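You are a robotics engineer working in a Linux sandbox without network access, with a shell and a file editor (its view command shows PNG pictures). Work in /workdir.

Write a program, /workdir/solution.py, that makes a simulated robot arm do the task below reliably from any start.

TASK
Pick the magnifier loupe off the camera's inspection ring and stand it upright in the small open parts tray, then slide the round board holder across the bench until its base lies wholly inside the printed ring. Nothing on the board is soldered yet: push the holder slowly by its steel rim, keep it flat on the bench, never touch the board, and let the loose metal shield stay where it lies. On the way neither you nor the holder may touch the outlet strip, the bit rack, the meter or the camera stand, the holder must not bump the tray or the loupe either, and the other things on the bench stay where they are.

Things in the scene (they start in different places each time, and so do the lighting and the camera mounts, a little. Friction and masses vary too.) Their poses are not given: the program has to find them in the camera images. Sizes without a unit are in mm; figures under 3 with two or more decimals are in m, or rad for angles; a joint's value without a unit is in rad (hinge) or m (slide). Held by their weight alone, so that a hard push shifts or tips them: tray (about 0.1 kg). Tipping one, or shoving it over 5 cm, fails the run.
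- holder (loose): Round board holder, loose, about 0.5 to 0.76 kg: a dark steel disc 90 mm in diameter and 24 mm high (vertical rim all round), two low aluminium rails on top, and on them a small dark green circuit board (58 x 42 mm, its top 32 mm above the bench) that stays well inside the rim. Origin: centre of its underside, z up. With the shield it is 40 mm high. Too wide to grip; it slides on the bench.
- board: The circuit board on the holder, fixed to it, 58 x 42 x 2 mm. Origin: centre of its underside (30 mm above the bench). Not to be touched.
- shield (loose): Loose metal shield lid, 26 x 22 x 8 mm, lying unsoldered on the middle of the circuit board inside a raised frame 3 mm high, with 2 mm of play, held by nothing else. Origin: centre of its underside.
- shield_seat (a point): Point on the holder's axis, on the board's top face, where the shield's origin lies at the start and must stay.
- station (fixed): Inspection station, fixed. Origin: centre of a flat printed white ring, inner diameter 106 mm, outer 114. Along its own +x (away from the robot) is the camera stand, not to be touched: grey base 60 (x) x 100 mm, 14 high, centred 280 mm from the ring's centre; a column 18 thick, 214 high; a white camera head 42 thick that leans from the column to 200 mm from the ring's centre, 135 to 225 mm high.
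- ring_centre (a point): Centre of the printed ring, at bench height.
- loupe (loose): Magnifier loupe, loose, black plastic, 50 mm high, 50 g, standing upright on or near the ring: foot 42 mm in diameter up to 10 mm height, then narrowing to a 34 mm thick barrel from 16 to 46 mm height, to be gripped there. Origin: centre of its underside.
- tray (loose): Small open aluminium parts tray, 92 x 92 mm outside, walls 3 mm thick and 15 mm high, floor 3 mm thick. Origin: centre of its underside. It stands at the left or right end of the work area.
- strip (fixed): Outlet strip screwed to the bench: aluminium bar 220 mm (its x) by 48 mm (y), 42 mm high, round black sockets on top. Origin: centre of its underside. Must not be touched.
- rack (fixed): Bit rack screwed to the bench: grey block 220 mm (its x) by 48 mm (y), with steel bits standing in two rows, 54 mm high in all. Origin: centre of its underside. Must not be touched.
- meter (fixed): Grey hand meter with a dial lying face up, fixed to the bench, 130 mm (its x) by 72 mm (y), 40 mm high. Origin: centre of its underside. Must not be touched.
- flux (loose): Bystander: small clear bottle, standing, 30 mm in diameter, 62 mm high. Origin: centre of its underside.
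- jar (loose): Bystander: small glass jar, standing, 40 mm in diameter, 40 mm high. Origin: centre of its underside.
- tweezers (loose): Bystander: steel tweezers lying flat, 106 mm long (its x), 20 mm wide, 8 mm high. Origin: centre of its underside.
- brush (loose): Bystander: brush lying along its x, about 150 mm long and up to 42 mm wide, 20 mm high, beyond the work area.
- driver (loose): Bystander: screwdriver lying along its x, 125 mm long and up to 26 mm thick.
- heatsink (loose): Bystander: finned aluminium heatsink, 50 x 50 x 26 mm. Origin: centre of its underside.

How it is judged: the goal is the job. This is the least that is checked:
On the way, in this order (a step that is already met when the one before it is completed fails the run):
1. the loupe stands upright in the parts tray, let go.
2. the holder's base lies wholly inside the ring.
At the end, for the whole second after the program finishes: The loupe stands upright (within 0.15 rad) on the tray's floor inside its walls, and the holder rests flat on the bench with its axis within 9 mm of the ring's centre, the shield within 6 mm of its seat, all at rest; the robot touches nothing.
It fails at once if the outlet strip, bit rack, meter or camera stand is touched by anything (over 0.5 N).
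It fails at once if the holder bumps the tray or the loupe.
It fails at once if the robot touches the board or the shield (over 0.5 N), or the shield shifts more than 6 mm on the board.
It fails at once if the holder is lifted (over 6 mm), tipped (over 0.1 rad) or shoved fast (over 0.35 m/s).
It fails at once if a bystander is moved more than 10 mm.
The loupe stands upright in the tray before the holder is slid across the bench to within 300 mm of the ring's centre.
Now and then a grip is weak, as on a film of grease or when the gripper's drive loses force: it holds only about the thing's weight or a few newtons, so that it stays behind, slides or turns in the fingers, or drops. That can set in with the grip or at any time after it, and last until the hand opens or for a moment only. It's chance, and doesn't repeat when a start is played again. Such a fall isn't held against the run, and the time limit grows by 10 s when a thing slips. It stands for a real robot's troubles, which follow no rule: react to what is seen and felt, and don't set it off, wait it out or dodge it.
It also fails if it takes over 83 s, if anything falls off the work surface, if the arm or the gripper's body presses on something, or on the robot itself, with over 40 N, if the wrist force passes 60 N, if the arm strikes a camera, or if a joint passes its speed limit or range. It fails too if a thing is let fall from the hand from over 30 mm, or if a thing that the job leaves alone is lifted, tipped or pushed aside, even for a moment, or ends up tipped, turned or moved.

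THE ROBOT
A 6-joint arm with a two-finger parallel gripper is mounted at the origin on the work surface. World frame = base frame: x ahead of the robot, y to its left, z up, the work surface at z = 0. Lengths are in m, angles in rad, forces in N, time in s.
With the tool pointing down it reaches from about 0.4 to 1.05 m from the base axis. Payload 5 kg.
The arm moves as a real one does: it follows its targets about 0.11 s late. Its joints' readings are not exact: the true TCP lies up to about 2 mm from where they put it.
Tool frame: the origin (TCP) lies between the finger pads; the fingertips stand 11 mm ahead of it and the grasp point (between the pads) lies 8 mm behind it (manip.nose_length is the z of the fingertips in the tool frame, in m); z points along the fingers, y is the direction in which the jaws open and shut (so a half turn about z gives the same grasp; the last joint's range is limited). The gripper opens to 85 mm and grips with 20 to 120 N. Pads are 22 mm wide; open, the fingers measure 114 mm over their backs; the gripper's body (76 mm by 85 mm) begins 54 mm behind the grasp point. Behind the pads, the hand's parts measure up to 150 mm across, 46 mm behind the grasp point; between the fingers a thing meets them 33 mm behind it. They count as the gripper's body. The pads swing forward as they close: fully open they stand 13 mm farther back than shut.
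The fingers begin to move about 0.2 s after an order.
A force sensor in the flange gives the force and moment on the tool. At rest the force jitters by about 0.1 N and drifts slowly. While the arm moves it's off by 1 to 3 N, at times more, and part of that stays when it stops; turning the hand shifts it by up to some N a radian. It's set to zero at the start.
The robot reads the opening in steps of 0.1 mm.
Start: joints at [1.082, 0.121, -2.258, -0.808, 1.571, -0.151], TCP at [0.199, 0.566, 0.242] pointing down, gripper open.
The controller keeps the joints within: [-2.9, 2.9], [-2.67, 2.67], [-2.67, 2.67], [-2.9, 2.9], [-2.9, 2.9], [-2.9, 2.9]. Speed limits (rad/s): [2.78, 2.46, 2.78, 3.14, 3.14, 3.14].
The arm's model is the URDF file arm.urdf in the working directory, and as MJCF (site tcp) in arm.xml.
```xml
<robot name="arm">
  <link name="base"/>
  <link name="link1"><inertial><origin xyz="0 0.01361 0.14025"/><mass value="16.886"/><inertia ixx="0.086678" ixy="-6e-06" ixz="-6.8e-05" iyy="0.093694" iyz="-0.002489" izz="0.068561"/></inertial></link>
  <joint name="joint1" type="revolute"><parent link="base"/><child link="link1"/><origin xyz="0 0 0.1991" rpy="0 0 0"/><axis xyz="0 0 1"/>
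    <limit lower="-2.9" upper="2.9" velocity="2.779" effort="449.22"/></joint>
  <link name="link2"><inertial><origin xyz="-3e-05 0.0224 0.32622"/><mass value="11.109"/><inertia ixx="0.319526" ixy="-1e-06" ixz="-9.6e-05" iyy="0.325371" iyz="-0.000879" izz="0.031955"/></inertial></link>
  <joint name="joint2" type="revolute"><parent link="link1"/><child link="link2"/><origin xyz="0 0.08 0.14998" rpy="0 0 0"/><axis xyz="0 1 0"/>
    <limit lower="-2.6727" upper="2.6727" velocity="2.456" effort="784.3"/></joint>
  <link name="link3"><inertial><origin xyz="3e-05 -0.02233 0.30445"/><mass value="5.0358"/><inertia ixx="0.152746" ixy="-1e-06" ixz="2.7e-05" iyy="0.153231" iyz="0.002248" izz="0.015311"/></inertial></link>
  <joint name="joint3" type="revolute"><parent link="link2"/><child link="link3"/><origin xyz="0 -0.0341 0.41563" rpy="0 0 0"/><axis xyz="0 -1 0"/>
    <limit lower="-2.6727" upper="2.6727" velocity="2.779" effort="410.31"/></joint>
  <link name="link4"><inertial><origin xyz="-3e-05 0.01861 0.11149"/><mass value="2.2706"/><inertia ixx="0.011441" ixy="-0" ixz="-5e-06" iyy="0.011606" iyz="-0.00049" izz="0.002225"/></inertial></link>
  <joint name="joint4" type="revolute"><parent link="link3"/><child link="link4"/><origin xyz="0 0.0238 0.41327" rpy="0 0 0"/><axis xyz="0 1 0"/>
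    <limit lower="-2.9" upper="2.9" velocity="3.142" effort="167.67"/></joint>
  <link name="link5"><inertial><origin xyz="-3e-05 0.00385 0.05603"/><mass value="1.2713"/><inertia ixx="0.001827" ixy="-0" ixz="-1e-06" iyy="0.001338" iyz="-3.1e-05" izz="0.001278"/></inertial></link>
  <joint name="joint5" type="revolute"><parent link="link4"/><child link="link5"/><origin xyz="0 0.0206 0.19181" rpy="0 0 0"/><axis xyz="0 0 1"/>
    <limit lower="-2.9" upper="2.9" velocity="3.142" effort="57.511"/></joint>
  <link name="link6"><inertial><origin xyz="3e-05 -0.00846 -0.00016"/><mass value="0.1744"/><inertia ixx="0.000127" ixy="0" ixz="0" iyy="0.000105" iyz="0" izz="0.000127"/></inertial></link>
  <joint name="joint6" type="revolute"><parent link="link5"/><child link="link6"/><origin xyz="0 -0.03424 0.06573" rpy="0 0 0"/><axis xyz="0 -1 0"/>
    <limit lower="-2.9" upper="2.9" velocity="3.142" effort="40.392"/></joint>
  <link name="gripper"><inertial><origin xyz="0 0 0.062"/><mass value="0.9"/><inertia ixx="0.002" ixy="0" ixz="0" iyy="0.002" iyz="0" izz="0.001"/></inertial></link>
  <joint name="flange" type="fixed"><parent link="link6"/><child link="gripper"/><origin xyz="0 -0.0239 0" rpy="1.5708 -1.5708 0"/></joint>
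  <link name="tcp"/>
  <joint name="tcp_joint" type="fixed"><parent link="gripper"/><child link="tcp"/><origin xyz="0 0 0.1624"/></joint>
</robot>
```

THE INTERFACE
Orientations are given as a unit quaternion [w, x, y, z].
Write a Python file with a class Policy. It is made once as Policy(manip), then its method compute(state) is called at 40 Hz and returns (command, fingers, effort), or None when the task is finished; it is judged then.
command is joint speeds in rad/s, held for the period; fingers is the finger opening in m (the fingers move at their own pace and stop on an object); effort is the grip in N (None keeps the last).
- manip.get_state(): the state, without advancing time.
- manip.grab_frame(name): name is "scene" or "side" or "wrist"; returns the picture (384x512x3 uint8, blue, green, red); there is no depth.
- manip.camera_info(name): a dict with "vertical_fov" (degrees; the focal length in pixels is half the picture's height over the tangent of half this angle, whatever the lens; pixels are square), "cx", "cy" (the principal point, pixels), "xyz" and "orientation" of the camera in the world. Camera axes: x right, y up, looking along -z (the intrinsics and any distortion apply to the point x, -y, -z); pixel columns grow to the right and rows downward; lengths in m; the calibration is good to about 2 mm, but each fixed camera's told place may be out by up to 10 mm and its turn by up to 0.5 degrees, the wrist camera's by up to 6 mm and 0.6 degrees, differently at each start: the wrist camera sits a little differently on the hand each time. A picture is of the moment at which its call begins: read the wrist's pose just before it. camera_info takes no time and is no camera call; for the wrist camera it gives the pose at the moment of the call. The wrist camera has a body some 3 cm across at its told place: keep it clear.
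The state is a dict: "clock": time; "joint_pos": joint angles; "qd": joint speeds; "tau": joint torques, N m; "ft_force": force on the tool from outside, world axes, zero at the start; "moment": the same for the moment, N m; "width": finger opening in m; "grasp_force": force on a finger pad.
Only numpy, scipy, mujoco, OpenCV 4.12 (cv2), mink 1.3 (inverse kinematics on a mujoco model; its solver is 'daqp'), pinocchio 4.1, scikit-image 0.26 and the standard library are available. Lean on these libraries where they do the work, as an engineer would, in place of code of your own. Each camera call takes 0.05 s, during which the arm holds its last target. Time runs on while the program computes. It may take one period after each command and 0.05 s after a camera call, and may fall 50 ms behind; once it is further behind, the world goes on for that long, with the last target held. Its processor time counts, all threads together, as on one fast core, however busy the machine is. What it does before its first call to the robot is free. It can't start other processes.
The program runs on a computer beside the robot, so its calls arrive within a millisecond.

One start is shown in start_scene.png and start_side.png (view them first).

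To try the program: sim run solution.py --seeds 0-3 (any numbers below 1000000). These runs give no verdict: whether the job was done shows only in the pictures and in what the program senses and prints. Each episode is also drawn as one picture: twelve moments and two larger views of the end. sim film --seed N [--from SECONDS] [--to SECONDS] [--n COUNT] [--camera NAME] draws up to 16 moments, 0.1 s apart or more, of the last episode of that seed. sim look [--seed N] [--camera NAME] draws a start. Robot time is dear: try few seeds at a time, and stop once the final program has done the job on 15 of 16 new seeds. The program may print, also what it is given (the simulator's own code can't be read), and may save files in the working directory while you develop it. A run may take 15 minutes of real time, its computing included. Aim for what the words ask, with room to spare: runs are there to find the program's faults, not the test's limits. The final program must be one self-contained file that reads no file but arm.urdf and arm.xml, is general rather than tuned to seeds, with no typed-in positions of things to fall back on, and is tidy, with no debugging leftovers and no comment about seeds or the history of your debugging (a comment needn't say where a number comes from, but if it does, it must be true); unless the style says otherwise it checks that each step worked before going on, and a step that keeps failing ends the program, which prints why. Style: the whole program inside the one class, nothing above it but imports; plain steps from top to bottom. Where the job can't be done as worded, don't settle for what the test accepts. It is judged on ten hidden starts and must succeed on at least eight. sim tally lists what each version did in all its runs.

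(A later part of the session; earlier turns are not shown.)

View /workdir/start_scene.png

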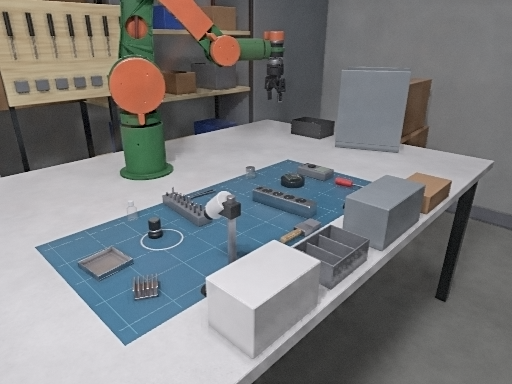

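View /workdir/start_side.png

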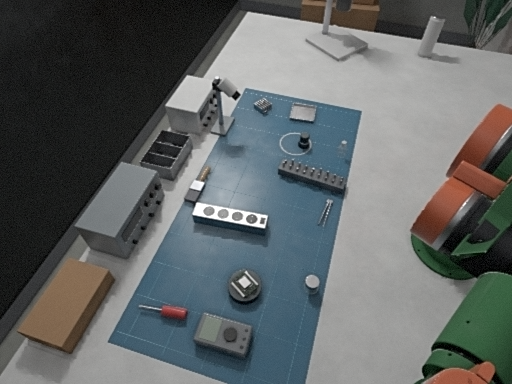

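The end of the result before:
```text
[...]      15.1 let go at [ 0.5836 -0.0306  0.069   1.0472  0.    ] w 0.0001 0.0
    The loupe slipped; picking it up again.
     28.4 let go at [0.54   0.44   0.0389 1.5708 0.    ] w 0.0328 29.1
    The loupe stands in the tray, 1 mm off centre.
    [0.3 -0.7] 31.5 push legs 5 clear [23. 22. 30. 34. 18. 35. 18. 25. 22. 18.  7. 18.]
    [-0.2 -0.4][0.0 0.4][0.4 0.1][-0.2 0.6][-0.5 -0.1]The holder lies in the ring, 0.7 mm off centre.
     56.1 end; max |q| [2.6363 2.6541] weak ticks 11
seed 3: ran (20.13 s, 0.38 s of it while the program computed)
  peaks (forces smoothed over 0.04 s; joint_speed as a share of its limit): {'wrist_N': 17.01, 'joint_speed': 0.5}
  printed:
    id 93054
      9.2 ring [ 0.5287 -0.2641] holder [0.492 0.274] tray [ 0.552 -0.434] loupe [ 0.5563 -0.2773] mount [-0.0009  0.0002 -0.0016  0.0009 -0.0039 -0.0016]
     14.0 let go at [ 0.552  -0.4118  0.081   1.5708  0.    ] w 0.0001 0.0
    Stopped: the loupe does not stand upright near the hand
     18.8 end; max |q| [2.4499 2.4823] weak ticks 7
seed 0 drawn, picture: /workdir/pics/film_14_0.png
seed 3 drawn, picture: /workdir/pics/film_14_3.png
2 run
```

```bash
cd /workdir; sim film --seed 3 --from 13.2 --to 16 --n 12 --camera wrist; python -c "
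import pickle,cv2,numpy as np
v=[r[2] for r in pickle.load(open('data/r_93054.pkl','rb'))[7:9]];cv2.imwrite('m.png',np.hstack(v))"; cp $(ls -t pics/* | head -1) m2.png
```

View /workdir/m2.png

View /workdir/m.png

```text
picture: /workdir/pics/part_0_3.png
```

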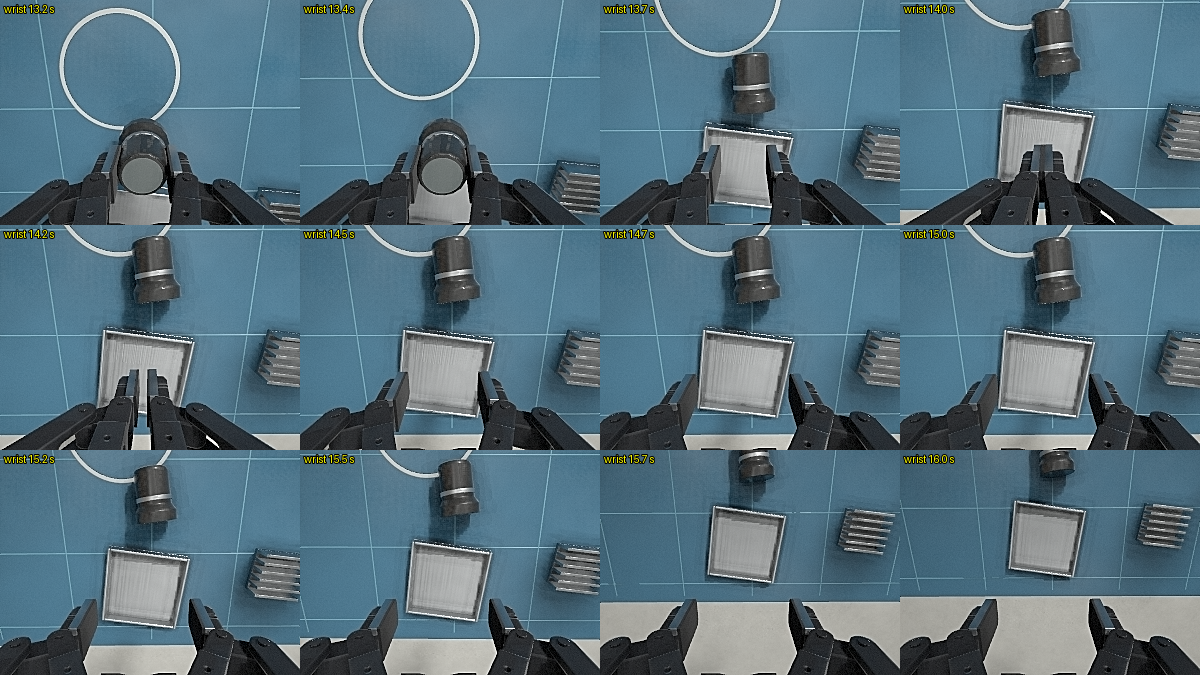

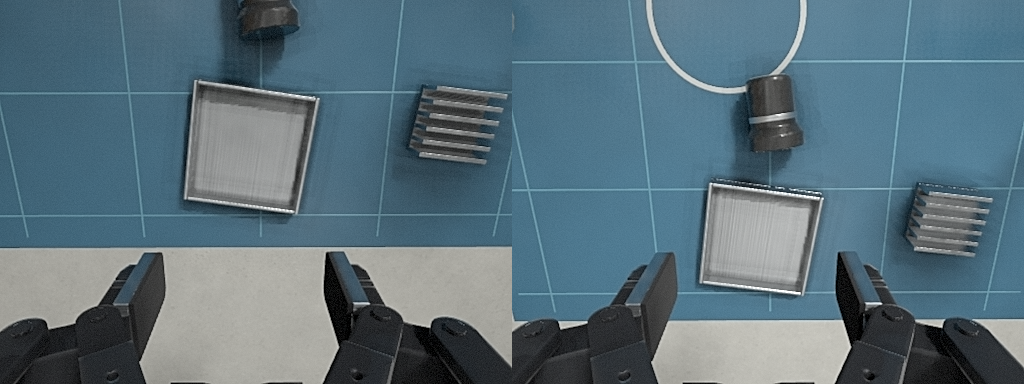

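```bash
cd /workdir; PYTHONPATH=dev python - <<'E'
from ed import *
edit(("The loupe slipped; picking it up again.","The loupe did not reach the middle of the tray; picking it up again."),
("""            skew = 1 - np.sum(legs * self.unit(self.leg_yaws(trial)), axis=1) / (lengths + 1e-9)
""","""            yaws = self.leg_yaws(trial)
            effort = lengths.sum() + 0.06 * len(legs) + 0.04 * abs(np.diff(yaws)).sum()
            skew = 1 - np.sum(legs * self.unit(yaws), axis=1) / (lengths + 1e-9)
"""),("return lengths.sum() + 0.06 * len(legs) + 0.3","return effort + 0.3"))
E
cat solution.py dev/wrap.py > dev/run.py; cp dev/run.py dev/drop.py; cat >> dev/drop.py <<'E'
    n=0;k=0
    def set_fingers(s,g):
        yield from super().set_fingers(g)
        s.k+=1
        if s.k==1: s.gap=0.036
    def carry_loupe(s):
        s.gap=0.0
        return (yield from super().carry_loupe())
    def push_along(s,c):
        s.n+=1
        if s.n==1: c[-1]+=[0.004,0.010]
        yield from super().push_along(c)
E
sim run dev/drop.py --seeds 3; sim run dev/run.py --seeds 2,6,8,9,11
```

```text
seed 3: ran (58.03 s, 0.78 s of it while the program computed)
  peaks (forces smoothed over 0.04 s; joint_speed as a share of its limit): {'wrist_N': 19.56, 'joint_speed': 0.55}
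  printed:
    id 93054
      9.2 ring [ 0.5287 -0.2641] holder [0.492 0.274] tray [ 0.552 -0.434] loupe [ 0.5563 -0.2773] mount [-0.0009  0.0002 -0.0016  0.0009 -0.0039 -0.0016]
     13.2 let go at [ 0.5528 -0.2991  0.069   1.5708  0.    ] w 0.0001 0.0
    The loupe did not reach the middle of the tray; picking it up again.
     23.6 let go at [ 0.552  -0.434   0.0362  1.5708  0.    ] w 0.0331 23.2
    The loupe stands in the tray, 1 mm off centre.
    [-0.5 -0.6] 27.9 push legs 5 clear [19. 39. 67. 21. 58. 21. 51. 38. 25. 26. 25. 21.]
    [-0.1 -0.3][0.2 0.2][0.5 0.2][-0.2 0.1][-0.6 0.1]The holder is 12 mm from the ring's centre; pushing again.
     51.6 push legs 1 clear [ 69. 109. 168.  98. 112.  86. 102.  54.  46.  35.  26. 163.]
    [0.3 1.4]The holder lies in the ring, 1.4 mm off centre.
     56.7 end; max |q| [2.6265 2.414 ] weak ticks 7
seed 3 drawn, picture: /workdir/pics/film_15_3.png
1 run
seed 2: ran (46.44 s, 0.67 s of it while the program computed)
  peaks (forces smoothed over 0.04 s; joint_speed as a share of its limit): {'wrist_N': 18.15, 'joint_speed': 0.54}
  printed:
    id 96532
     10.2 ring [0.533  0.2844] holder [ 0.534 -0.282] tray [0.556 0.436] loupe [0.5318 0.3066] mount [-0.0012  0.0039  0.0022 -0.0008  0.0024  0.0057]
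     18.4 let go at [ 0.556   0.436   0.0389 -1.5708  0.    ] w 0.0328 29.1
    The loupe stands in the tray, 2 mm off centre.
    [2.0 1.6] 22.7 push legs 4 clear [ 22. 169. 135.  18.  23.  18.  20.  32.  15.  32.  15.  15.]
    [-0.7 0.2][-0.8 0.4][-0.7 -0.8][2.4 -1.6]The holder lies in the ring, 3.2 mm off centre.
     45.1 end; max |q| [2.6404 2.7304] weak ticks 4
seed 6: ran (47.03 s, 0.71 s of it while the program computed)
  peaks (forces smoothed over 0.04 s; joint_speed as a share of its limit): {'wrist_N': 31.65, 'joint_speed': 0.53}
  printed:
    id 94437
     10.1 ring [0.4927 0.2536] holder [ 0.558 -0.258] tray [0.544 0.43 ] loupe [0.4693 0.2362] mount [-0.0023  0.0009 -0.0035  0.0023 -0.0027 -0.0029]
     19.2 let go at [ 0.544   0.43    0.0365 -1.5708  0.    ] w 0.0331 23.1
    The loupe stands in the tray, 1 mm off centre.
    [2.0 0.3] 23.4 push legs 5 clear [ 29. 166. 140.  26.  90.  23.  74.  37.  20.  37.  20.  21.]
    [-0.4 -0.6][-0.9 -0.2][-0.4 0.4][-0.5 -0.8][2.8 -0.1]The holder lies in the ring, 2.7 mm off centre.
     45.7 end; max |q| [2.6288 2.7841] weak ticks 0
seed 8: ran (51.81 s, 0.66 s of it while the program computed)
  peaks (forces smoothed over 0.04 s; joint_speed as a share of its limit): {'wrist_N': 26.54, 'joint_speed': 0.56}
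  printed:
    id 96936
      9.2 ring [ 0.4992 -0.2598] holder [0.52  0.266] tray [0.534 0.434] loupe [ 0.4788 -0.2658] mount [0.0021 0.0014 0.0002 0.0003 0.0039 0.0063]
     22.5 let go at [0.534  0.434  0.0365 1.5708 0.    ] w 0.0331 23.2
    The loupe stands in the tray, 2 mm off centre.
    [0.1 0.8] 25.5 push legs 5 clear [16. 17. 27. 33. 16. 33. 16. 18. 50. 18. 33. 21.]
    [-0.3 -0.4][-0.2 0.6][0.6 0.4][-0.3 0.4][-0.3 1.1]The holder lies in the ring, 1.4 mm off centre.
     50.5 end; max |q| [2.6457 2.6057] weak ticks 0
seed 9: ran (50.92 s, 0.82 s of it while the program computed)
  peaks (forces smoothed over 0.04 s; joint_speed as a share of its limit): {'wrist_N': 20.15, 'joint_speed': 0.54}
  printed:
    id 94929
     10.2 ring [0.5164 0.2797] holder [ 0.548 -0.25 ] tray [ 0.534 -0.436] loupe [0.5344 0.3079] mount [-0.0024  0.0008 -0.0007 -0.0061  0.0019  0.0002]
     23.6 let go at [ 0.534  -0.436   0.0362 -1.5708  0.    ] w 0.0332 23.2
    The loupe stands in the tray, 2 mm off centre.
    [0.0 -1.3] 26.6 push legs 5 clear [ 19. 163. 150.  35.  21.  32.  19.  25.  42.  27.  34.  30.]
    [-0.3 -0.5][-0.7 0.0][-0.4 -0.1][-0.4 -0.1][0.2 -0.1]The holder lies in the ring, 0.5 mm off centre.
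     49.6 end; max |q| [2.6079 2.7878] weak ticks 0
seed 11: ran (46.84 s, 0.64 s of it while the program computed)
  peaks (forces smoothed over 0.04 s; joint_speed as a share of its limit): {'wrist_N': 24.0, 'joint_speed': 0.54}
  printed:
    id 97486
     10.2 ring [0.5303 0.2727] holder [ 0.506 -0.3  ] tray [0.546 0.432] loupe [0.5129 0.2751] mount [-0.0011  0.0035  0.0033  0.0015  0.0075  0.0027]
     18.6 let go at [ 0.546   0.432   0.0365 -1.5708  0.    ] w 0.0331 23.1
    The loupe stands in the tray, 1 mm off centre.
    [1.5 -0.1] 23.1 push legs 4 clear [ 20. 170. 135.  22.  87.  22.  76.  29.  12.  13.   6.  13.]
    [-0.5 -0.8][-0.6 0.4][-0.6 -0.3][2.5 0.7]The holder lies in the ring, 3.0 mm off centre.
     45.5 end; max |q| [2.6457 2.7202] weak ticks 0
seed 2 drawn, picture: /workdir/pics/film_20_2.png
seed 6 drawn, picture: /workdir/pics/film_20_6.png
seed 8 drawn, picture: /workdir/pics/film_20_8.png
seed 9 drawn, picture: /workdir/pics/film_20_9.png
seed 11 drawn, picture: /workdir/pics/film_20_11.png
5 run
```

```bash
cd /workdir; cat > dev/t.py <<'E'
from off import *
r=[]
for i in (96532,94437,97486,94929,96936,92795):
    P,V=load(f'data/r_{i}.pkl');P.ring=P.find_ring(V[:5]);P.calibrate_on_ring(V[:7]);v=V[-1]
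    c=P.measure_holder(v,P.ring);_,pts=P.fit_circle(v,c,.045,.024);print(i,len(pts),(c-P.measure_ring(v))*1e3)
    im=cv2.resize(v['im'],None,fx=3,fy=3,interpolation=cv2.INTER_CUBIC)
    for p in P.to_pixels(v,pts,.024): cv2.circle(im,tuple((p*3+1).round().astype(int).tolist()),1,(0,0,255),-1)
    for p in P.to_pixels(v,P.ring+.045*P.unit(np.arange(0,6.28,.2)),.024): cv2.circle(im,tuple((p*3+1).round().astype(int).tolist()),1,(0,255,0),-1)
    r.append(im[80:620,480:1020])
    L=np.load(f'data/l_{i}.npy');k=np.where(L[:,3]<.0195)[0];F=L[:,8:11]
    print('  max 0.25 s force change while pushing',np.linalg.norm(F[k]-F[k-10],axis=1).max().round(1),'max pad',L[k,7].max().round(1))
cv2.imwrite('m.png',np.vstack([np.hstack(r[:3]),np.hstack(r[3:])]))
E
python dev/t.py
```

View /workdir/m.png

```text
96532 63 [3.1619 0.3393]
  max 0.25 s force change while pushing 6.5 max pad 2.1
94437 69 [1.8347 2.0175]
  max 0.25 s force change while pushing 4.1 max pad 2.0
97486 64 [1.9937 2.2617]
  max 0.25 s force change while pushing 4.5 max pad 2.1
94929 67 [ 0.4996 -0.0263]
  max 0.25 s force change while pushing 4.9 max pad 2.3
96936 58 [ 1.1372 -0.7319]
  max 0.25 s force change while pushing 5.1 max pad 2.2
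92795 65 [0.6424 0.3862]
  max 0.25 s force change while pushing 4.5 max pad 1.6
```

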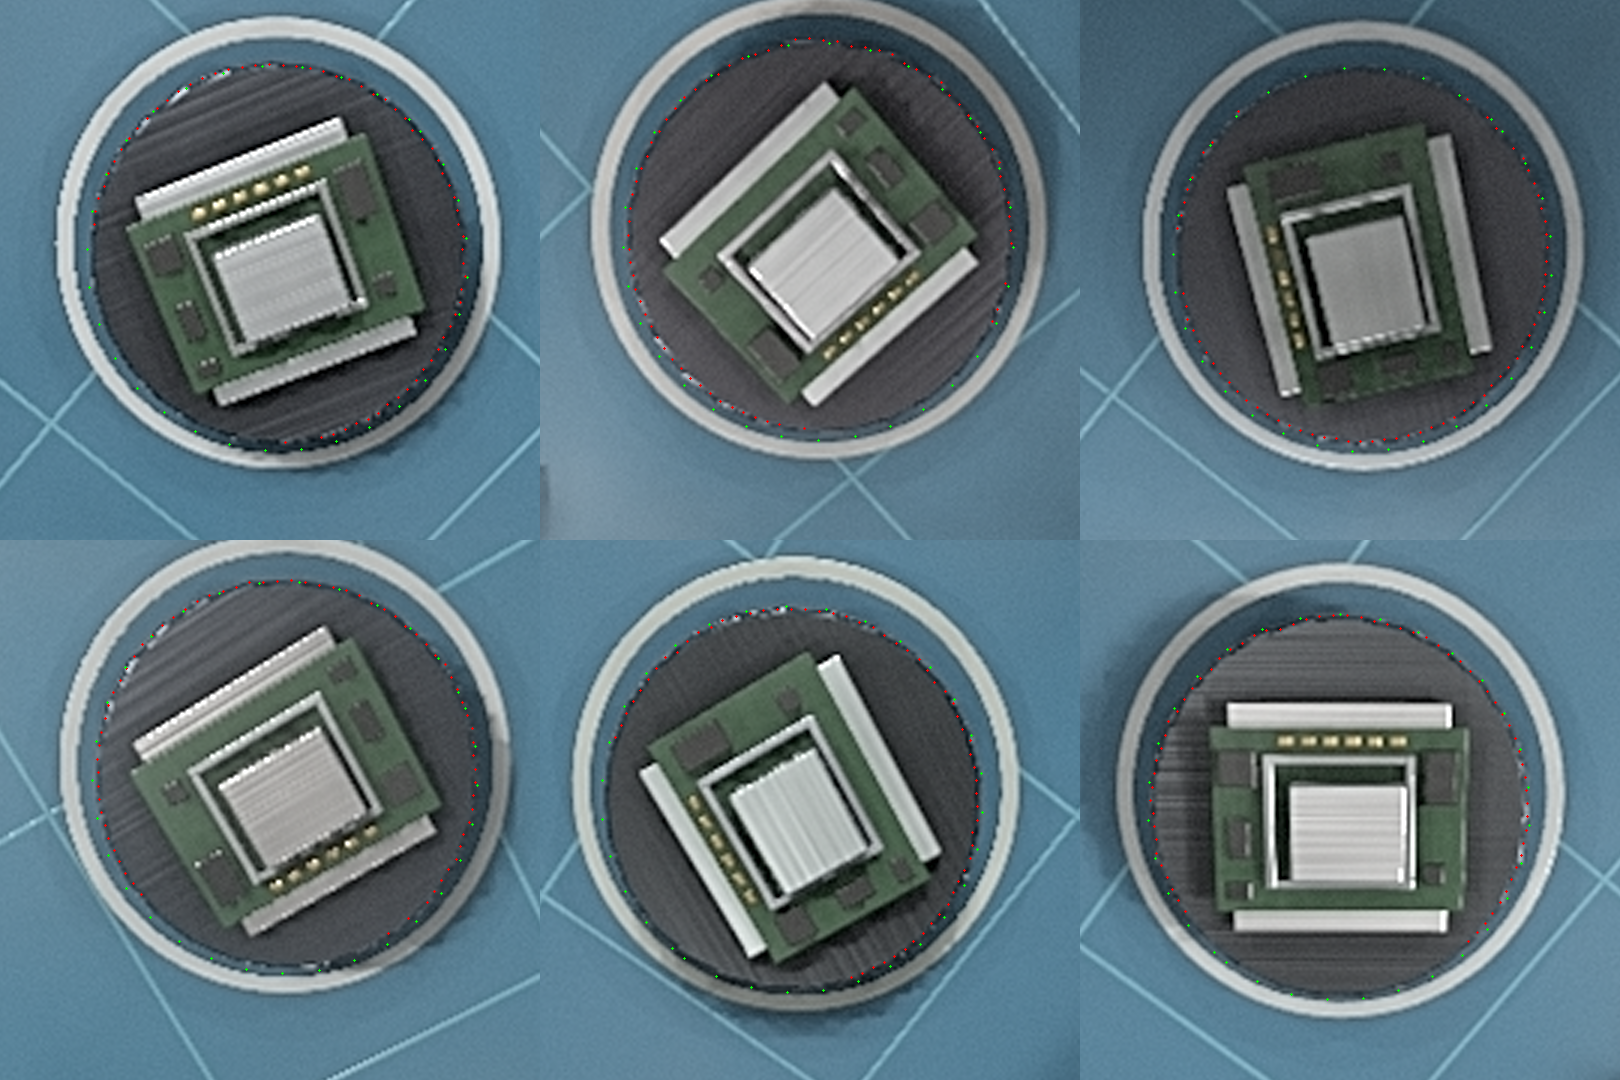

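```bash
cd /workdir; PYTHONPATH=dev python - <<'E'
from ed import *
edit(("""            fit = optimize.least_squares(lambda c: np.linalg.norm(points - c, axis=1) - radius, centre,
                                         loss="cauchy", f_scale=span / 10, x_scale=0.005, gtol=None)
            centre, points = fit.x, points""","""            # The outline may seem a little larger or smaller than it is, so the radius has some play.
            fit = optimize.least_squares(lambda c: np.linalg.norm(points - c[:2], axis=1) - radius - c[2], [*centre, 0],
                                         bounds=([-np.inf, -np.inf, -0.0015], [np.inf, np.inf, 0.0015]),
                                         loss="cauchy", f_scale=span / 10, x_scale=0.005, gtol=None)
            centre, points = fit.x[:2], points"""),
("""        blue = np.max([self.from_above(view, view["blue"] * view["clear"], z, self.MAP_ORIGIN, self.CELL, self.MAP_SHAPE)
                       for view in views], axis=0)
""","""        grid = self.MAP_ORIGIN, self.CELL, self.MAP_SHAPE
        blue = np.max([self.from_above(view, view["blue"] * view["clear"], z, *grid) for view in views], axis=0)
"""))
E
python dev/t.py | grep -v max; python dev/off.py 'data/r_*' | grep -E 'scores|FAIL' | sed 's/.*scores//'; cat solution.py
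```

View /workdir/m.png

```text
96532 90 [1.5902 0.651 ]
94437 90 [1.2284 0.8465]
97486 90 [1.5144 0.9575]
94929 82 [1.1778 1.0304]
96936 74 [-0.4155 -0.3438]
92795 85 [-0.526  -0.3555]
 0.77 0.93 0.93 t [0.1233 0.6713 0.592 ]
 0.81 0.9 0.95 t [0.1225 0.4525 0.274 ]
 0.81 0.9 0.97 t [0.1082 0.5624 0.3886]
 0.83 0.9 0.96 t [0.1012 0.472  0.2926]
 0.81 0.9 0.78 t [0.075  0.4895 0.4358]
 0.83 0.91 0.9 t [0.0797 0.3961 0.2654]
 0.85 0.87 0.95 t [0.1259 0.4894 0.3386]
 0.85 0.9 0.92 t [0.121  0.6116 0.6365]
 0.7 0.88 0.97 t [0.0948 0.4983 0.525 ]
import cv2
import mink
import mujoco
import numpy as np
from scipy import ndimage, optimize, signal
from scipy.spatial.transform import Rotation
from skimage import graph, measure


class Policy:
    """Stands the loupe in the tray, then pushes the board holder into the ring.

    The wrist camera maps the bench: whatever is not the blue of the mat is a thing.
    The holder is pushed in straight legs by the two parted fingers, which centre it like a fork.
    Steps are generators that yield joint speeds; a hand pose is [x, y, z, yaw, tilt].
    """

    # Things (m).
    RING_RADIUS = 0.055
    HOLDER_RADIUS, HOLDER_RIM = 0.045, 0.024
    LOUPE_FOOT_RADIUS, LOUPE_LENS_RADIUS, LOUPE_BARREL, LOUPE_HEIGHT = 0.021, 0.0137, 0.034, 0.050
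    TRAY_HALF, TRAY_WALL, TRAY_FLOOR = 0.046, 0.015, 0.003
    TALLEST = 0.062
    STAND_DISTANCE, STAND_SECTOR = 0.195, 0.26  # keep-out for the camera stand, seen from the ring

    # Hand (m, rad, N).
    OPEN, LOUPE_GAP, FORK_GAP = 0.085, 0.066, 0.054
    GRIP_FORCE = 22.0
    FORK_REACH = 0.011 + np.sqrt(HOLDER_RADIUS**2 - (FORK_GAP / 2) ** 2)  # TCP to the holder's axis
    BACK_OFF = 0.008
    WRIST_RANGE = 2.78
    INNER_REACH = ((0.02, 0.07, 0.11), (0.434, 0.462, 0.475))  # TCP heights, least distances from the base

    # Heights of the TCP (m) and speeds (m/s, rad/s).
    PUSH_Z, GRIP_Z, CARRY_Z, HOVER_Z, LOOK_Z = 0.019, 0.031, 0.069, 0.110, 0.160
    TRAVEL_SPEED, CARRY_SPEED, PUSH_SPEED, TOUCH_SPEED, TURN_RATE = 0.45, 0.15, 0.065, 0.012, 1.6
    PERIOD = 0.025

    # Map of the work area: rows along x, columns along y.
    MAP_ORIGIN, MAP_SHAPE, CELL = np.array([0.34, -0.60]), (290, 600), 0.002

    def __init__(self, manip):
        cv2.setNumThreads(1)
        self.manip = manip
        model = mujoco.MjModel.from_xml_path("arm.xml")
        self.arm = mink.Configuration(model)
        self.tcp_task = mink.FrameTask("tcp", "site", position_cost=1.0, orientation_cost=0.5)
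        self.limits = [mink.ConfigurationLimit(model),
                       mink.VelocityLimit(model, {f"joint{i}": 2.2 for i in range(1, 7)})]
        self.cells = self.MAP_ORIGIN + self.CELL * np.moveaxis(np.indices(self.MAP_SHAPE), 0, -1)

        self.state = manip.get_state()
        self.arm.update(self.state["joint_pos"])
        tcp = self.arm.get_transform_frame_to_world("tcp", "site").as_matrix()
        self.pose = np.array([*tcp[:3, 3], np.arctan2(tcp[1, 0], tcp[0, 0]), 0.0])
        self.gap = self.OPEN
        self.mount_error = np.zeros(6)  # shift and turn of the wrist camera, in its own axes
        self.steps = self.run()

    def compute(self, state):
        self.state = state
        try:
            return next(self.steps), self.gap, self.GRIP_FORCE
        except StopIteration:
            return None
        except RuntimeError as reason:
            print(f"Stopped: {reason}")
            return None

    # ------------------------------------------------------------------ the job

    def run(self):
        yield from self.survey_bench()
        yield from self.put_loupe_in_tray()
        yield from self.push_holder_into_ring()

    def survey_bench(self):
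        """Sweep the bench, calibrate the camera on the ring, then find the things and obstacles."""
        views = []
        for y in np.linspace(0.42, -0.42, 5):
            yield from self.move([0.50, y, 0.46, 0.0, 0.22])
            views.append((yield from self.look()))
        self.ring = self.find_ring(views)
        self.map_stand()
        for yaw in (0.0, -np.sign(self.ring[1]) * np.pi / 2):
            views.append((yield from self.look_down_on(self.ring, yaw)))
        self.calibrate_on_ring(views)
        self.find_loose_things(views)
        self.map_obstacles(views)

    def put_loupe_in_tray(self):
        for _ in range(4):
            arrived = (yield from self.pick_loupe()) and (yield from self.carry_loupe())
            if arrived:
                yield from self.lower_loupe()
            yield from self.let_go()
            yield from self.find_loupe_again()
            miss = np.linalg.norm(self.loupe - self.tray)
            if arrived and miss < 0.018:
                print(f"The loupe stands in the tray, {1e3 * miss:.0f} mm off centre.")
                return
            print("The loupe did not reach the middle of the tray; picking it up again.")
        raise RuntimeError("the loupe is not in the tray after four tries")

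    def push_holder_into_ring(self):
        view = yield from self.look_down_on(self.holder, self.pose[3])
        self.holder = self.measure_holder(view, self.holder)
        for _ in range(4):
            yield from self.push_along(self.plan_push())
            yield from self.move(self.fork_pose(self.holder, self.pose[3], self.BACK_OFF), self.PUSH_SPEED)
            yield from self.move_to_height(self.HOVER_Z, 0.2)
            view = yield from self.look_down_on(self.holder, self.pose[3])
            self.holder = self.measure_holder(view, self.holder)
            miss = np.linalg.norm(self.measure_ring(view) - self.holder)
            if miss < 0.005:
                print(f"The holder lies in the ring, {1e3 * miss:.1f} mm off centre.")
                return
            print(f"The holder is {1e3 * miss:.0f} mm from the ring's centre; pushing again.")
        raise RuntimeError("the holder is not in the ring after four tries")

    # ------------------------------------------------------------------ loupe steps

    def pick_loupe(self):
        """Grip the barrel from above and lift; true if the loupe came along."""
        self.gap = self.LOUPE_GAP
        yield from self.move([*self.loupe, self.HOVER_Z, self.plan_grip(), 0.0])
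        yield from self.wait(0.15)
        if (yield from self.move_to_height(self.GRIP_Z, 0.1, until=self.force_over(10.0))):
            return False
        yield from self.set_fingers(0.0)
        if not self.holds_loupe():
            return False
        yield from self.move_to_height(self.CARRY_Z, 0.1)
        yield from self.wait(0.2)
        return self.holds_loupe()

    def carry_loupe(self):
        """Carry the loupe to above the tray; false as soon as it leaves the fingers."""
        yield from self.move(self.plan_carry(), self.CARRY_SPEED, until=lambda: not self.holds_loupe())
        yield from self.wait(0.2)
        return self.holds_loupe()

    def lower_loupe(self):
        """Feel for the tray's floor, since the loupe may have slid down in the fingers."""
        floor = self.GRIP_Z + self.TRAY_FLOOR
        yield from self.move_to_height(floor + 0.034, 0.1)
        yield from self.wait(0.2)
        if (yield from self.move_to_height(floor - 0.004, self.TOUCH_SPEED, until=self.force_over(3.5))):
            yield from self.move_to_height(self.pose[2] + 0.001, 0.05)  # undo the overshoot of the arm's lag

    def let_go(self):
        yield from self.set_fingers(self.LOUPE_GAP)
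        yield from self.move_to_height(self.HOVER_Z, 0.2)

    def find_loupe_again(self):
        """Look where the hand is, then around that place."""
        spot, yaw = self.pose[:2], self.pose[3]
        for place in (spot, *(spot + 0.08 * self.unit(np.radians([90, 180, 270])))):
            self.loupe = self.find_loupe((yield from self.look_down_on(place, yaw)), place)
            if self.loupe is not None:
                return
        raise RuntimeError("the loupe does not stand upright near the hand")

    def holds_loupe(self):
        return abs(self.state["width"] - self.LOUPE_BARREL) < 0.006

    # ------------------------------------------------------------------ holder steps

    def push_along(self, corners):
        """Push from corner to corner, and return early if the holder does not come along."""
        yaws = self.leg_yaws(corners)
        self.gap = self.FORK_GAP
        start = self.fork_pose(self.holder, yaws[0], self.BACK_OFF)
        yield from self.move([*start[:2], self.HOVER_Z, *start[3:]])
        yield from self.move_to_height(0.045, 0.15)
        yield from self.wait(0.15)
        if (yield from self.move(start, 0.04, until=self.force_over(6.0))):
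            return
        for leg, (corner, yaw) in enumerate(zip(corners[1:], yaws)):
            if leg > 0:
                self.holder = self.measure_holder((yield from self.look()), self.holder)
                if np.linalg.norm(self.holder - corners[leg]) > 0.006:
                    return
                around = np.linspace(self.pose[3], yaw, 12)
                yield from self.move(self.fork_pose(self.holder, around, self.BACK_OFF), 0.09)
            blocked = yield from self.move(self.fork_pose(corner, yaw), self.PUSH_SPEED, until=self.force_over(20.0))
            self.holder = self.pose[:2] + self.FORK_REACH * self.unit(yaw)
            if blocked:
                return
        yield from self.wait(0.3)

    def fork_pose(self, centre, yaw, back=0.0):
        """Hand pose(s) with both fingers on the rim of a holder at centre, or back behind it."""
        xy = centre - (self.FORK_REACH + back) * self.unit(yaw)
        return np.stack(np.broadcast_arrays(xy[..., 0], xy[..., 1], self.PUSH_Z, yaw, 0.0), axis=-1)

    # ------------------------------------------------------------------ planning

    def plan_grip(self):
        """The yaw with room for the open fingers and, best, the wrist camera turned from the stand."""
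        turns = np.linspace(-np.pi / 3, np.pi / 3, 17)
        yaws = self.reachable_yaw(-np.sign(self.ring[1]) * np.pi / 2 + turns, self.loupe)
        across = (self.LOUPE_GAP / 2 + 0.008) * self.unit(yaws + np.pi / 2)
        room = np.minimum(*(self.read(self.room_carry, self.loupe + side) for side in (across, -across)))
        best = np.argmax(np.minimum(room, 0.035) - 0.005 * abs(turns))
        if room[best] < 0.016:
            raise RuntimeError("there is no room for the fingers around the loupe")
        return yaws[best]

    def plan_carry(self):
        """Poses low over the free mat, rising only in narrow gaps and at the tray."""
        route = self.widest_route(self.room_carry, self.pose[:2], self.tray, self.LOUPE_FOOT_RADIUS)
        route = ndimage.gaussian_filter1d(np.pad(route, ((30, 30), (0, 0)), "edge"), 10, axis=0, mode="nearest")
        route = self.reachable_xy(route, self.CARRY_Z)
        z = np.full(len(route), self.CARRY_Z)
        z[np.linalg.norm(route - self.tray, axis=1) < 0.09] += 0.012
        z[self.read(self.room_carry, route) < self.LOUPE_FOOT_RADIUS + 0.012] = self.HOVER_Z
        z = ndimage.uniform_filter1d(ndimage.maximum_filter1d(z, 21), 21)
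        return np.column_stack([route, z, np.tile(self.pose[3:], (len(route), 1))])

    def plan_push(self):
        """Corners of a few straight legs from the holder to the ring, placed for the most clearance."""
        route = self.widest_route(self.room, self.holder, self.ring, self.HOLDER_RADIUS)

        def with_ends(inner):
            return np.vstack([self.holder, inner.reshape(-1, 2), self.ring])

        def cost(inner):
            trial = with_ends(inner)
            legs = np.diff(trial, axis=0)
            lengths = np.linalg.norm(legs, axis=1)
            yaws = self.leg_yaws(trial)
            effort = lengths.sum() + 0.06 * len(legs) + 0.04 * abs(np.diff(yaws)).sum()
            skew = 1 - np.sum(legs * self.unit(yaws), axis=1) / (lengths + 1e-9)
            crowding = np.log1p(np.exp(-(self.push_clearances(trial) - 0.010) / 0.004).sum())
            return effort + 0.3 * crowding + 10.0 * skew.sum()

        plans = [route[np.linspace(0, len(route) - 1, legs + 1).astype(int)[1:-1]].ravel() for legs in range(1, 7)]
        plans += [optimize.minimize(cost, inner, method="SLSQP", bounds=[(v - 0.1, v + 0.1) for v in inner],
                                    options={"eps": 2e-4, "maxiter": 40, "ftol": 1e-4}).x
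                  for inner in plans if len(inner)]
        corners = with_ends(min(plans, key=cost))
        if self.push_clearances(corners).min() < 0.001:
            raise RuntimeError("there is no clear way to push the holder to the ring")
        return corners

    def push_clearances(self, corners):
        """Clearances of the holder and the hand's parts, taken as circles, along the legs and turns."""
        yaws = np.repeat(self.leg_yaws(corners), 2)
        keys = np.column_stack([np.repeat(corners, 2, axis=0)[1:-1], yaws])
        samples = np.linspace(keys[:-1], keys[1:], 24).reshape(-1, 3)
        centre, ahead, left = samples[:, :2], self.unit(samples[:, 2]), self.unit(samples[:, 2] + np.pi / 2)
        tcp = centre - (self.FORK_REACH + self.BACK_OFF / 2) * ahead
        parts = [(self.room, centre, self.HOLDER_RADIUS),
                 (self.room_stand, tcp, 0.055),  # wrist
                 (self.room_stand, tcp + 0.08 * ahead, 0.030)]  # wrist camera
        for side in (left, -left):
            for edge in (tcp + 0.011 * ahead, tcp - 0.011 * ahead):
                parts += [(self.room, edge + (self.FORK_GAP / 2 + 0.008) * side, 0.008),  # finger
                          (self.room_tall, edge + (self.FORK_GAP / 2 + 0.025) * side, 0.008)]  # knuckle
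        # INNER_REACH itself lies a little short of the elbow's limit.
        elbow = np.linalg.norm(tcp, axis=1) - np.interp(self.PUSH_Z, *self.INNER_REACH) + 0.006
        return np.array([self.read(room, points) - radius for room, points, radius in parts] + [elbow])

    def leg_yaws(self, corners):
        legs = np.diff(corners, axis=0)
        yaws = np.arctan2(legs[:, 1], legs[:, 0])
        for end in (corners[:-1], corners[1:]):
            yaws = self.reachable_yaw(yaws, end - self.FORK_REACH * self.unit(yaws))
        return yaws

    def reachable_yaw(self, yaw, xy):
        """The nearest yaw that the last joint allows with the TCP at xy (the arm's plane lies 90 mm aside)."""
        base = np.arctan2(xy[..., 1], xy[..., 0]) - np.arcsin(0.09 / np.linalg.norm(xy, axis=-1))
        return base + np.clip((yaw - base + np.pi) % (2 * np.pi) - np.pi, -self.WRIST_RANGE, self.WRIST_RANGE)

    def reachable_xy(self, xy, z):
        """The point(s), moved outward if the elbow cannot fold that far."""
        return xy * np.maximum(np.interp(z, *self.INNER_REACH) / np.linalg.norm(xy, axis=-1, keepdims=True), 1.0)

    def widest_route(self, room, start, goal, radius):
        """A short route for a disc that keeps away from obstacles, and the hand away from the stand."""
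        clearance = np.minimum(room - radius, self.room_stand - 0.09)
        ends = [np.round((point - self.MAP_ORIGIN) / self.CELL).astype(int) for point in (start, goal)]
< truncated lines 300-303 >
...--------------------------- finding things

    def find_ring(self, views):
        def line(offset):
            return abs(np.linalg.norm(offset, axis=-1) - self.RING_RADIUS) - 0.002

        ring, score = max((self.match(self.solid_at([view], 0.0), line) for view in views), key=lambda m: m[1])
        if score < 0.3:
            raise RuntimeError("the ring was not found")
        return ring

    def calibrate_on_ring(self, views):
        """Fit the camera's mounting error and the ring's centre so that all views agree."""
        sightings = []
        for view in views:
            centre, points = self.fit_circle(view, self.ring, self.RING_RADIUS, 0.0, line=True)
            if centre is not None:
                sightings.append((view, self.to_pixels(view, points, 0.0)))
        if len(sightings) < 3:
            raise RuntimeError("the ring was not seen often enough to calibrate the camera")

        def residuals(x):
            self.ring, self.mount_error = x[:2], x[2:]
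            radii = [np.linalg.norm(self.to_bench(view, pixels, 0.0) - self.ring, axis=1) for view, pixels in sightings]
            return np.r_[(np.concatenate(radii) - self.RING_RADIUS) / 0.003, x[2:5] / 0.004, x[5:] / 0.007]

        fit = optimize.least_squares(residuals, np.r_[self.ring, self.mount_error], x_scale=0.005).x
        self.ring, self.mount_error = fit[:2], fit[2:]

    def find_loose_things(self, views):
        self.holder, score = self.match(self.solid_at(views, self.HOLDER_RIM), self.outside_holder)
        if score < 0.6:
            raise RuntimeError("the holder was not found")
        solid = self.solid_at(views, self.TRAY_WALL)
        squares = [(*self.match(solid, lambda offset: self.outside_tray(offset, yaw)), yaw)
                   for yaw in np.radians(np.arange(0, 90, 5))]
        self.tray, score, self.tray_yaw = max(squares, key=lambda square: square[1])
        if score < 0.6:
            raise RuntimeError("the tray was not found")
        self.loupe = self.find_loupe(views[-1], self.ring)
        if self.loupe is None:
            self.loupe = self.find_loupe(views[-2], self.ring)
        if self.loupe is None:
            raise RuntimeError("the loupe was not found")

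    def map_stand(self):
        """Map the distance to the camera stand, which lies beyond the ring."""
        outward = self.cells - self.ring
        beyond = abs(np.arctan2(outward[..., 1], outward[..., 0])) < self.STAND_SECTOR
        self.room_stand = self.distances(beyond & ~self.within(self.ring, self.STAND_DISTANCE))

    def map_obstacles(self, views):
        """Map the distance to whatever is in the way of the holder, the carried loupe and the knuckles."""
        others = ~(self.within(self.ring, self.RING_RADIUS + 0.007) | self.within(self.loupe, 0.034)
                   | self.within(self.holder, self.HOLDER_RADIUS + 0.018))

        def occupied(*levels):
            layers = [ndimage.binary_opening(self.solid_at(views, z) > 0.5, np.ones((2, 2))) for z in levels]
            return others & np.any(layers, axis=0)

        tall = occupied(0.042, 0.052, self.TALLEST)
        things = tall | occupied(0.003, 0.008, 0.015, 0.024, 0.033)
        narrow = tall & (self.distances(ndimage.binary_opening(tall, np.ones((19, 19)))) > 0.012)
        for blob in measure.regionprops(measure.label(narrow)):
            if blob.axis_major_length * self.CELL > 0.07:  # long and narrow: a tool lying flat
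                tall[tuple(blob.coords.T)] = False
        things |= self.distances(narrow & tall) < 0.009  # of the clear bottle only the cap shows surely

        from_tray = self.outside_tray(self.cells - self.tray, self.tray_yaw)
        self.room = self.distances(things | (from_tray < 0))
        self.room_carry = self.distances(things & (from_tray > 0.02) | self.within(self.holder, self.HOLDER_RADIUS))
        self.room_tall = self.distances(tall)

    def find_loupe(self, view, near):
        """Where the upright loupe's lens shows (grey, in a dark round rim), or None."""
        cell, size = 0.0006, 400
        origin = near - cell * size / 2
        grey = self.from_above(view, view["grey"], self.LOUPE_HEIGHT, origin, cell, (size, size))
        along_x, along_y = np.gradient(cv2.GaussianBlur(grey, (0, 0), 1.2))
        slope = along_x + 1j * along_y
        x, y = cell * (np.indices((61, 61)) - 30)
        rim = abs(np.hypot(x, y) - self.LOUPE_LENS_RADIUS) < 0.0008
        # All round the rim the brightness must rise straight toward the centre; harmonics sharpen "straight".
        score = np.mean([signal.fftconvolve(np.exp(1j * k * np.angle(slope)) * abs(slope) / (abs(slope) + 0.4),
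                                            np.exp(-1j * k * np.arctan2(y, x)) * rim / rim.sum(), "same").real
                         for k in (1, 2, 3, 4)], axis=0)
        best = np.unravel_index(np.argmax(score), score.shape)
        return origin + cell * np.array(best) if score[best] > 0.55 else None

    def measure_holder(self, view, near):
        rough, _ = self.match(self.solid_at([view], self.HOLDER_RIM), self.outside_holder, self.within(near, 0.08))
        centre, _ = self.fit_circle(view, rough, self.HOLDER_RADIUS, self.HOLDER_RIM)
        if centre is None:
            raise RuntimeError("the holder was lost from sight")
        return centre

    def measure_ring(self, view):
        """The ring's centre as this view has it, or as surveyed if too little of it shows."""
        centre, _ = self.fit_circle(view, self.ring, self.RING_RADIUS, 0.0, line=True)
        return centre if centre is not None and np.linalg.norm(centre - self.ring) < 0.005 else self.ring

    # ------------------------------------------------------------------ vision tools

    def look_down_on(self, point, yaw):
        """Take a view with the wrist camera above the point, as far as the stand allows."""
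        xy = point - 0.05 * self.unit(yaw)
        xy[0] -= max(0.09 - self.read(self.room_stand, xy[None])[0], 0.0)
        yield from self.move([*xy, self.LOOK_Z, yaw, 0.0])
        return (yield from self.look())

    def look(self):
        yield from self.wait(0.25)
        return self.make_view(self.manip.camera_info("wrist"), self.manip.grab_frame("wrist"))

    def make_view(self, camera, picture):
        """A view: the camera's told pose and lens, how blue each pixel is, and where no finger hides it."""
        rows, columns = picture.shape[:2]
        focal = rows / 2 / np.tan(np.radians(camera["vertical_fov"]) / 2)
        blue, _, red = cv2.split(cv2.GaussianBlur(picture.astype(np.float32), (0, 0), 0.7))
        view = {"xyz": np.array(camera["xyz"]),
                "turn": Rotation.from_quat(np.roll(camera["orientation"], -1)).as_matrix(),
                "lens": np.array([[focal, 0, -camera["cx"]], [0, -focal, -camera["cy"]], [0, 0, -1]]),
                "grey": picture.mean(axis=2, dtype=np.float32),
                "blue": (blue - red) / np.minimum(blue + red + 20, 180),
                "clear": np.ones((rows, columns), np.float32)}
        tool = self.projection(view) @ self.arm.get_transform_frame_to_world("tcp", "site").as_matrix()
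        tip = self.manip.nose_length - 0.013 * (self.state["width"] / self.OPEN) ** 3
        outline = ((0.016, -0.006, tip), (0.016, 0.018, tip), (0.020, 0.038, tip - 0.045),
                   (0.026, 0.040, -0.075), (0.026, -0.006, -0.075))
        for side in (-1, 1):
            corners = np.array([[front * x, side * (self.state["width"] / 2 + y), z, 1]
                                for x, y, z in outline for front in (-1, 1)]) @ tool.T
            cv2.fillConvexPoly(view["clear"], cv2.convexHull((corners[:, :2] / corners[:, 2:]).astype(np.int32)), 0)
        return view

    def projection(self, view):
        """The 3 x 4 matrix from the world to the view's pixels, with the mounting error taken out."""
        xyz = view["xyz"] + view["turn"] @ self.mount_error[:3]
        turn = view["turn"] @ cv2.Rodrigues(self.mount_error[3:])[0]
        return view["lens"] @ turn.T @ np.column_stack([np.eye(3), -xyz])

    def homography(self, view, z):
        return self.projection(view) @ np.array([[1, 0, 0], [0, 1, 0], [0, 0, z], [0, 0, 1]])

    def to_pixels(self, view, points, z):
        return cv2.perspectiveTransform(points.reshape(1, -1, 2), self.homography(view, z)).reshape(points.shape)

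    def to_bench(self, view, pixels, z):
        inverse = np.linalg.inv(self.homography(view, z))
        return cv2.perspectiveTransform(pixels.reshape(1, -1, 2), inverse).reshape(pixels.shape)

    def from_above(self, view, image, z, origin, cell, shape):
        """The image resampled on a grid at the level z."""
        cell_to_bench = np.array([[0, cell, origin[0]], [cell, 0, origin[1]], [0, 0, 1]])
        return cv2.warpPerspective(image, self.homography(view, z) @ cell_to_bench, shape[::-1],
                                   flags=cv2.INTER_LINEAR | cv2.WARP_INVERSE_MAP)

    def solid_at(self, views, z):
        """Map of the level z: 0 where some view sees through it to the mat, 1 where none does."""
        grid = self.MAP_ORIGIN, self.CELL, self.MAP_SHAPE
        blue = np.max([self.from_above(view, view["blue"] * view["clear"], z, *grid) for view in views], axis=0)
        return np.clip((0.21 - blue) / 0.1, 0, 1)

    def match(self, solid, outside, allowed=True):
        """Best place and score (up to 1) of a shape given by its signed distance function."""
        distance = outside(self.CELL * (np.moveaxis(np.indices((81, 81)), 0, -1) - 40))
        inner, outer = (distance <= 0) * np.where(distance > -0.01, 1.0, 0.3), (distance > 0.001) & (distance < 0.009)
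        score = cv2.filter2D(solid, -1, inner / inner.sum() - outer / outer.sum()) * allowed
        best = np.unravel_index(np.argmax(score), score.shape)
        return self.cells[best], score[best]

    def fit_circle(self, view, centre, radius, z, line=False):
        """Centre and outline points of a disc's edge, or a printed line, near centre; None if not seen."""
        rays = self.unit(np.linspace(0, 2 * np.pi, 90, endpoint=False))
        for span in (0.018, 0.006):
            radii = radius + np.arange(-span, span, 0.00025)
            pixels = self.to_pixels(view, centre + rays[:, None] * radii[:, None], z).astype(np.float32)
            blue, clear = (cv2.remap(view[name], pixels, None, cv2.INTER_LINEAR) for name in ("blue", "clear"))
            if line:
                response = ndimage.uniform_filter1d(ndimage.black_tophat(blue, (1, 33)), 13)
            else:
                response = 10 * ndimage.gaussian_filter1d(np.minimum(blue, 0.25), 4, order=1)
                # The printed ring's outer edge also goes from grey to blue.
                from_ring = np.linalg.norm(self.to_bench(view, pixels, 0.0) - self.ring, axis=-1)
                response[abs(from_ring - self.RING_RADIUS - 0.002) < 0.004] = 0
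            seen = (response.max(axis=1) > 0.06) & (clear.min(axis=1) > 0.9)
            points = (centre + rays * radii[response.argmax(axis=1), None])[seen]
            if len(points) < 25:
                return None, None
            # The outline may seem a little larger or smaller than it is, so the radius has some play.
            fit = optimize.least_squares(lambda c: np.linalg.norm(points - c[:2], axis=1) - radius - c[2], [*centre, 0],
                                         bounds=([-np.inf, -np.inf, -0.0015], [np.inf, np.inf, 0.0015]),
                                         loss="cauchy", f_scale=span / 10, x_scale=0.005, gtol=None)
            centre, points = fit.x[:2], points[abs(fit.fun) < 0.002]
        return (centre, points) if len(points) >= 25 else (None, None)

    # ------------------------------------------------------------------ geometry

    @staticmethod
    def unit(angle):
        return np.stack([np.cos(angle), np.sin(angle)], axis=-1)

    def outside_holder(self, offset):
        return np.linalg.norm(offset, axis=-1) - self.HOLDER_RADIUS

    def outside_tray(self, offset, yaw):
        return np.maximum(abs(offset @ self.unit(yaw)), abs(offset @ self.unit(yaw + np.pi / 2))) - self.TRAY_HALF

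    def within(self, centre, radius):
        return np.linalg.norm(self.cells - centre, axis=-1) < radius

    def distances(self, occupied):
        return self.CELL * cv2.distanceTransform(np.uint8(~occupied), cv2.DIST_L2, cv2.DIST_MASK_PRECISE).astype(float)

    def read(self, field, points):
        return ndimage.map_coordinates(field, ((points - self.MAP_ORIGIN) / self.CELL).T, order=1, mode="nearest")

    # ------------------------------------------------------------------ motion

    def move(self, poses, speed=TRAVEL_SPEED, until=None):
        """Go through one or more poses with a smooth start and stop; true if until() cut it short."""
        path = np.vstack([self.pose, poses])
        steps = np.diff(path, axis=0)
        times = np.r_[0, np.cumsum(np.maximum(np.linalg.norm(steps[:, :3], axis=1) / speed,
                                              np.linalg.norm(steps[:, 3:], axis=1) / self.TURN_RATE))]
        ramp = np.hanning(int((0.25 + 0.5 * speed) / self.PERIOD))[1:-1]
        pace = np.convolve(np.ones(int(times[-1] / self.PERIOD) + 1), ramp)
        for time in times[-1] * np.cumsum(pace) / pace.sum():
            if until and until():
                return True
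            yield self.track([np.interp(time, times, column) for column in path.T])
        return False

    def move_to_height(self, z, speed, until=None):
        return (yield from self.move([*self.pose[:2], z, *self.pose[3:]], speed, until))

    def wait(self, seconds):
        for _ in range(round(seconds / self.PERIOD)):
            yield self.track(self.pose)

    def set_fingers(self, gap):
        """Order an opening and wait until the fingers stop."""
        self.gap = gap
        yield from self.wait(0.35)
        for _ in range(15):
            before = self.state["width"]
            yield from self.wait(0.1)
            if abs(self.state["width"] - before) < 0.0003:
                return

    def force_over(self, limit):
        """A test for whether the force on the tool has changed by more than limit from now."""
        start = np.array(self.state["ft_force"])
        return lambda: np.linalg.norm(self.state["ft_force"] - start) > limit

    def track(self, pose):
        """Joint speeds that bring the arm's target to the pose in one period."""
        self.pose = np.array([*self.reachable_xy(np.array(pose[:2]), pose[2]), *pose[2:]])
        turn = Rotation.from_euler("ZYX", [pose[3], -pose[4], np.pi]).as_matrix()
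        self.tcp_task.set_target(mink.SE3.from_rotation_and_translation(mink.SO3.from_matrix(turn), self.pose[:3]))
        speeds = mink.solve_ik(self.arm, [self.tcp_task], self.PERIOD, "daqp", damping=1e-8, limits=self.limits)
        self.arm.integrate_inplace(speeds, self.PERIOD)
        return speeds
```

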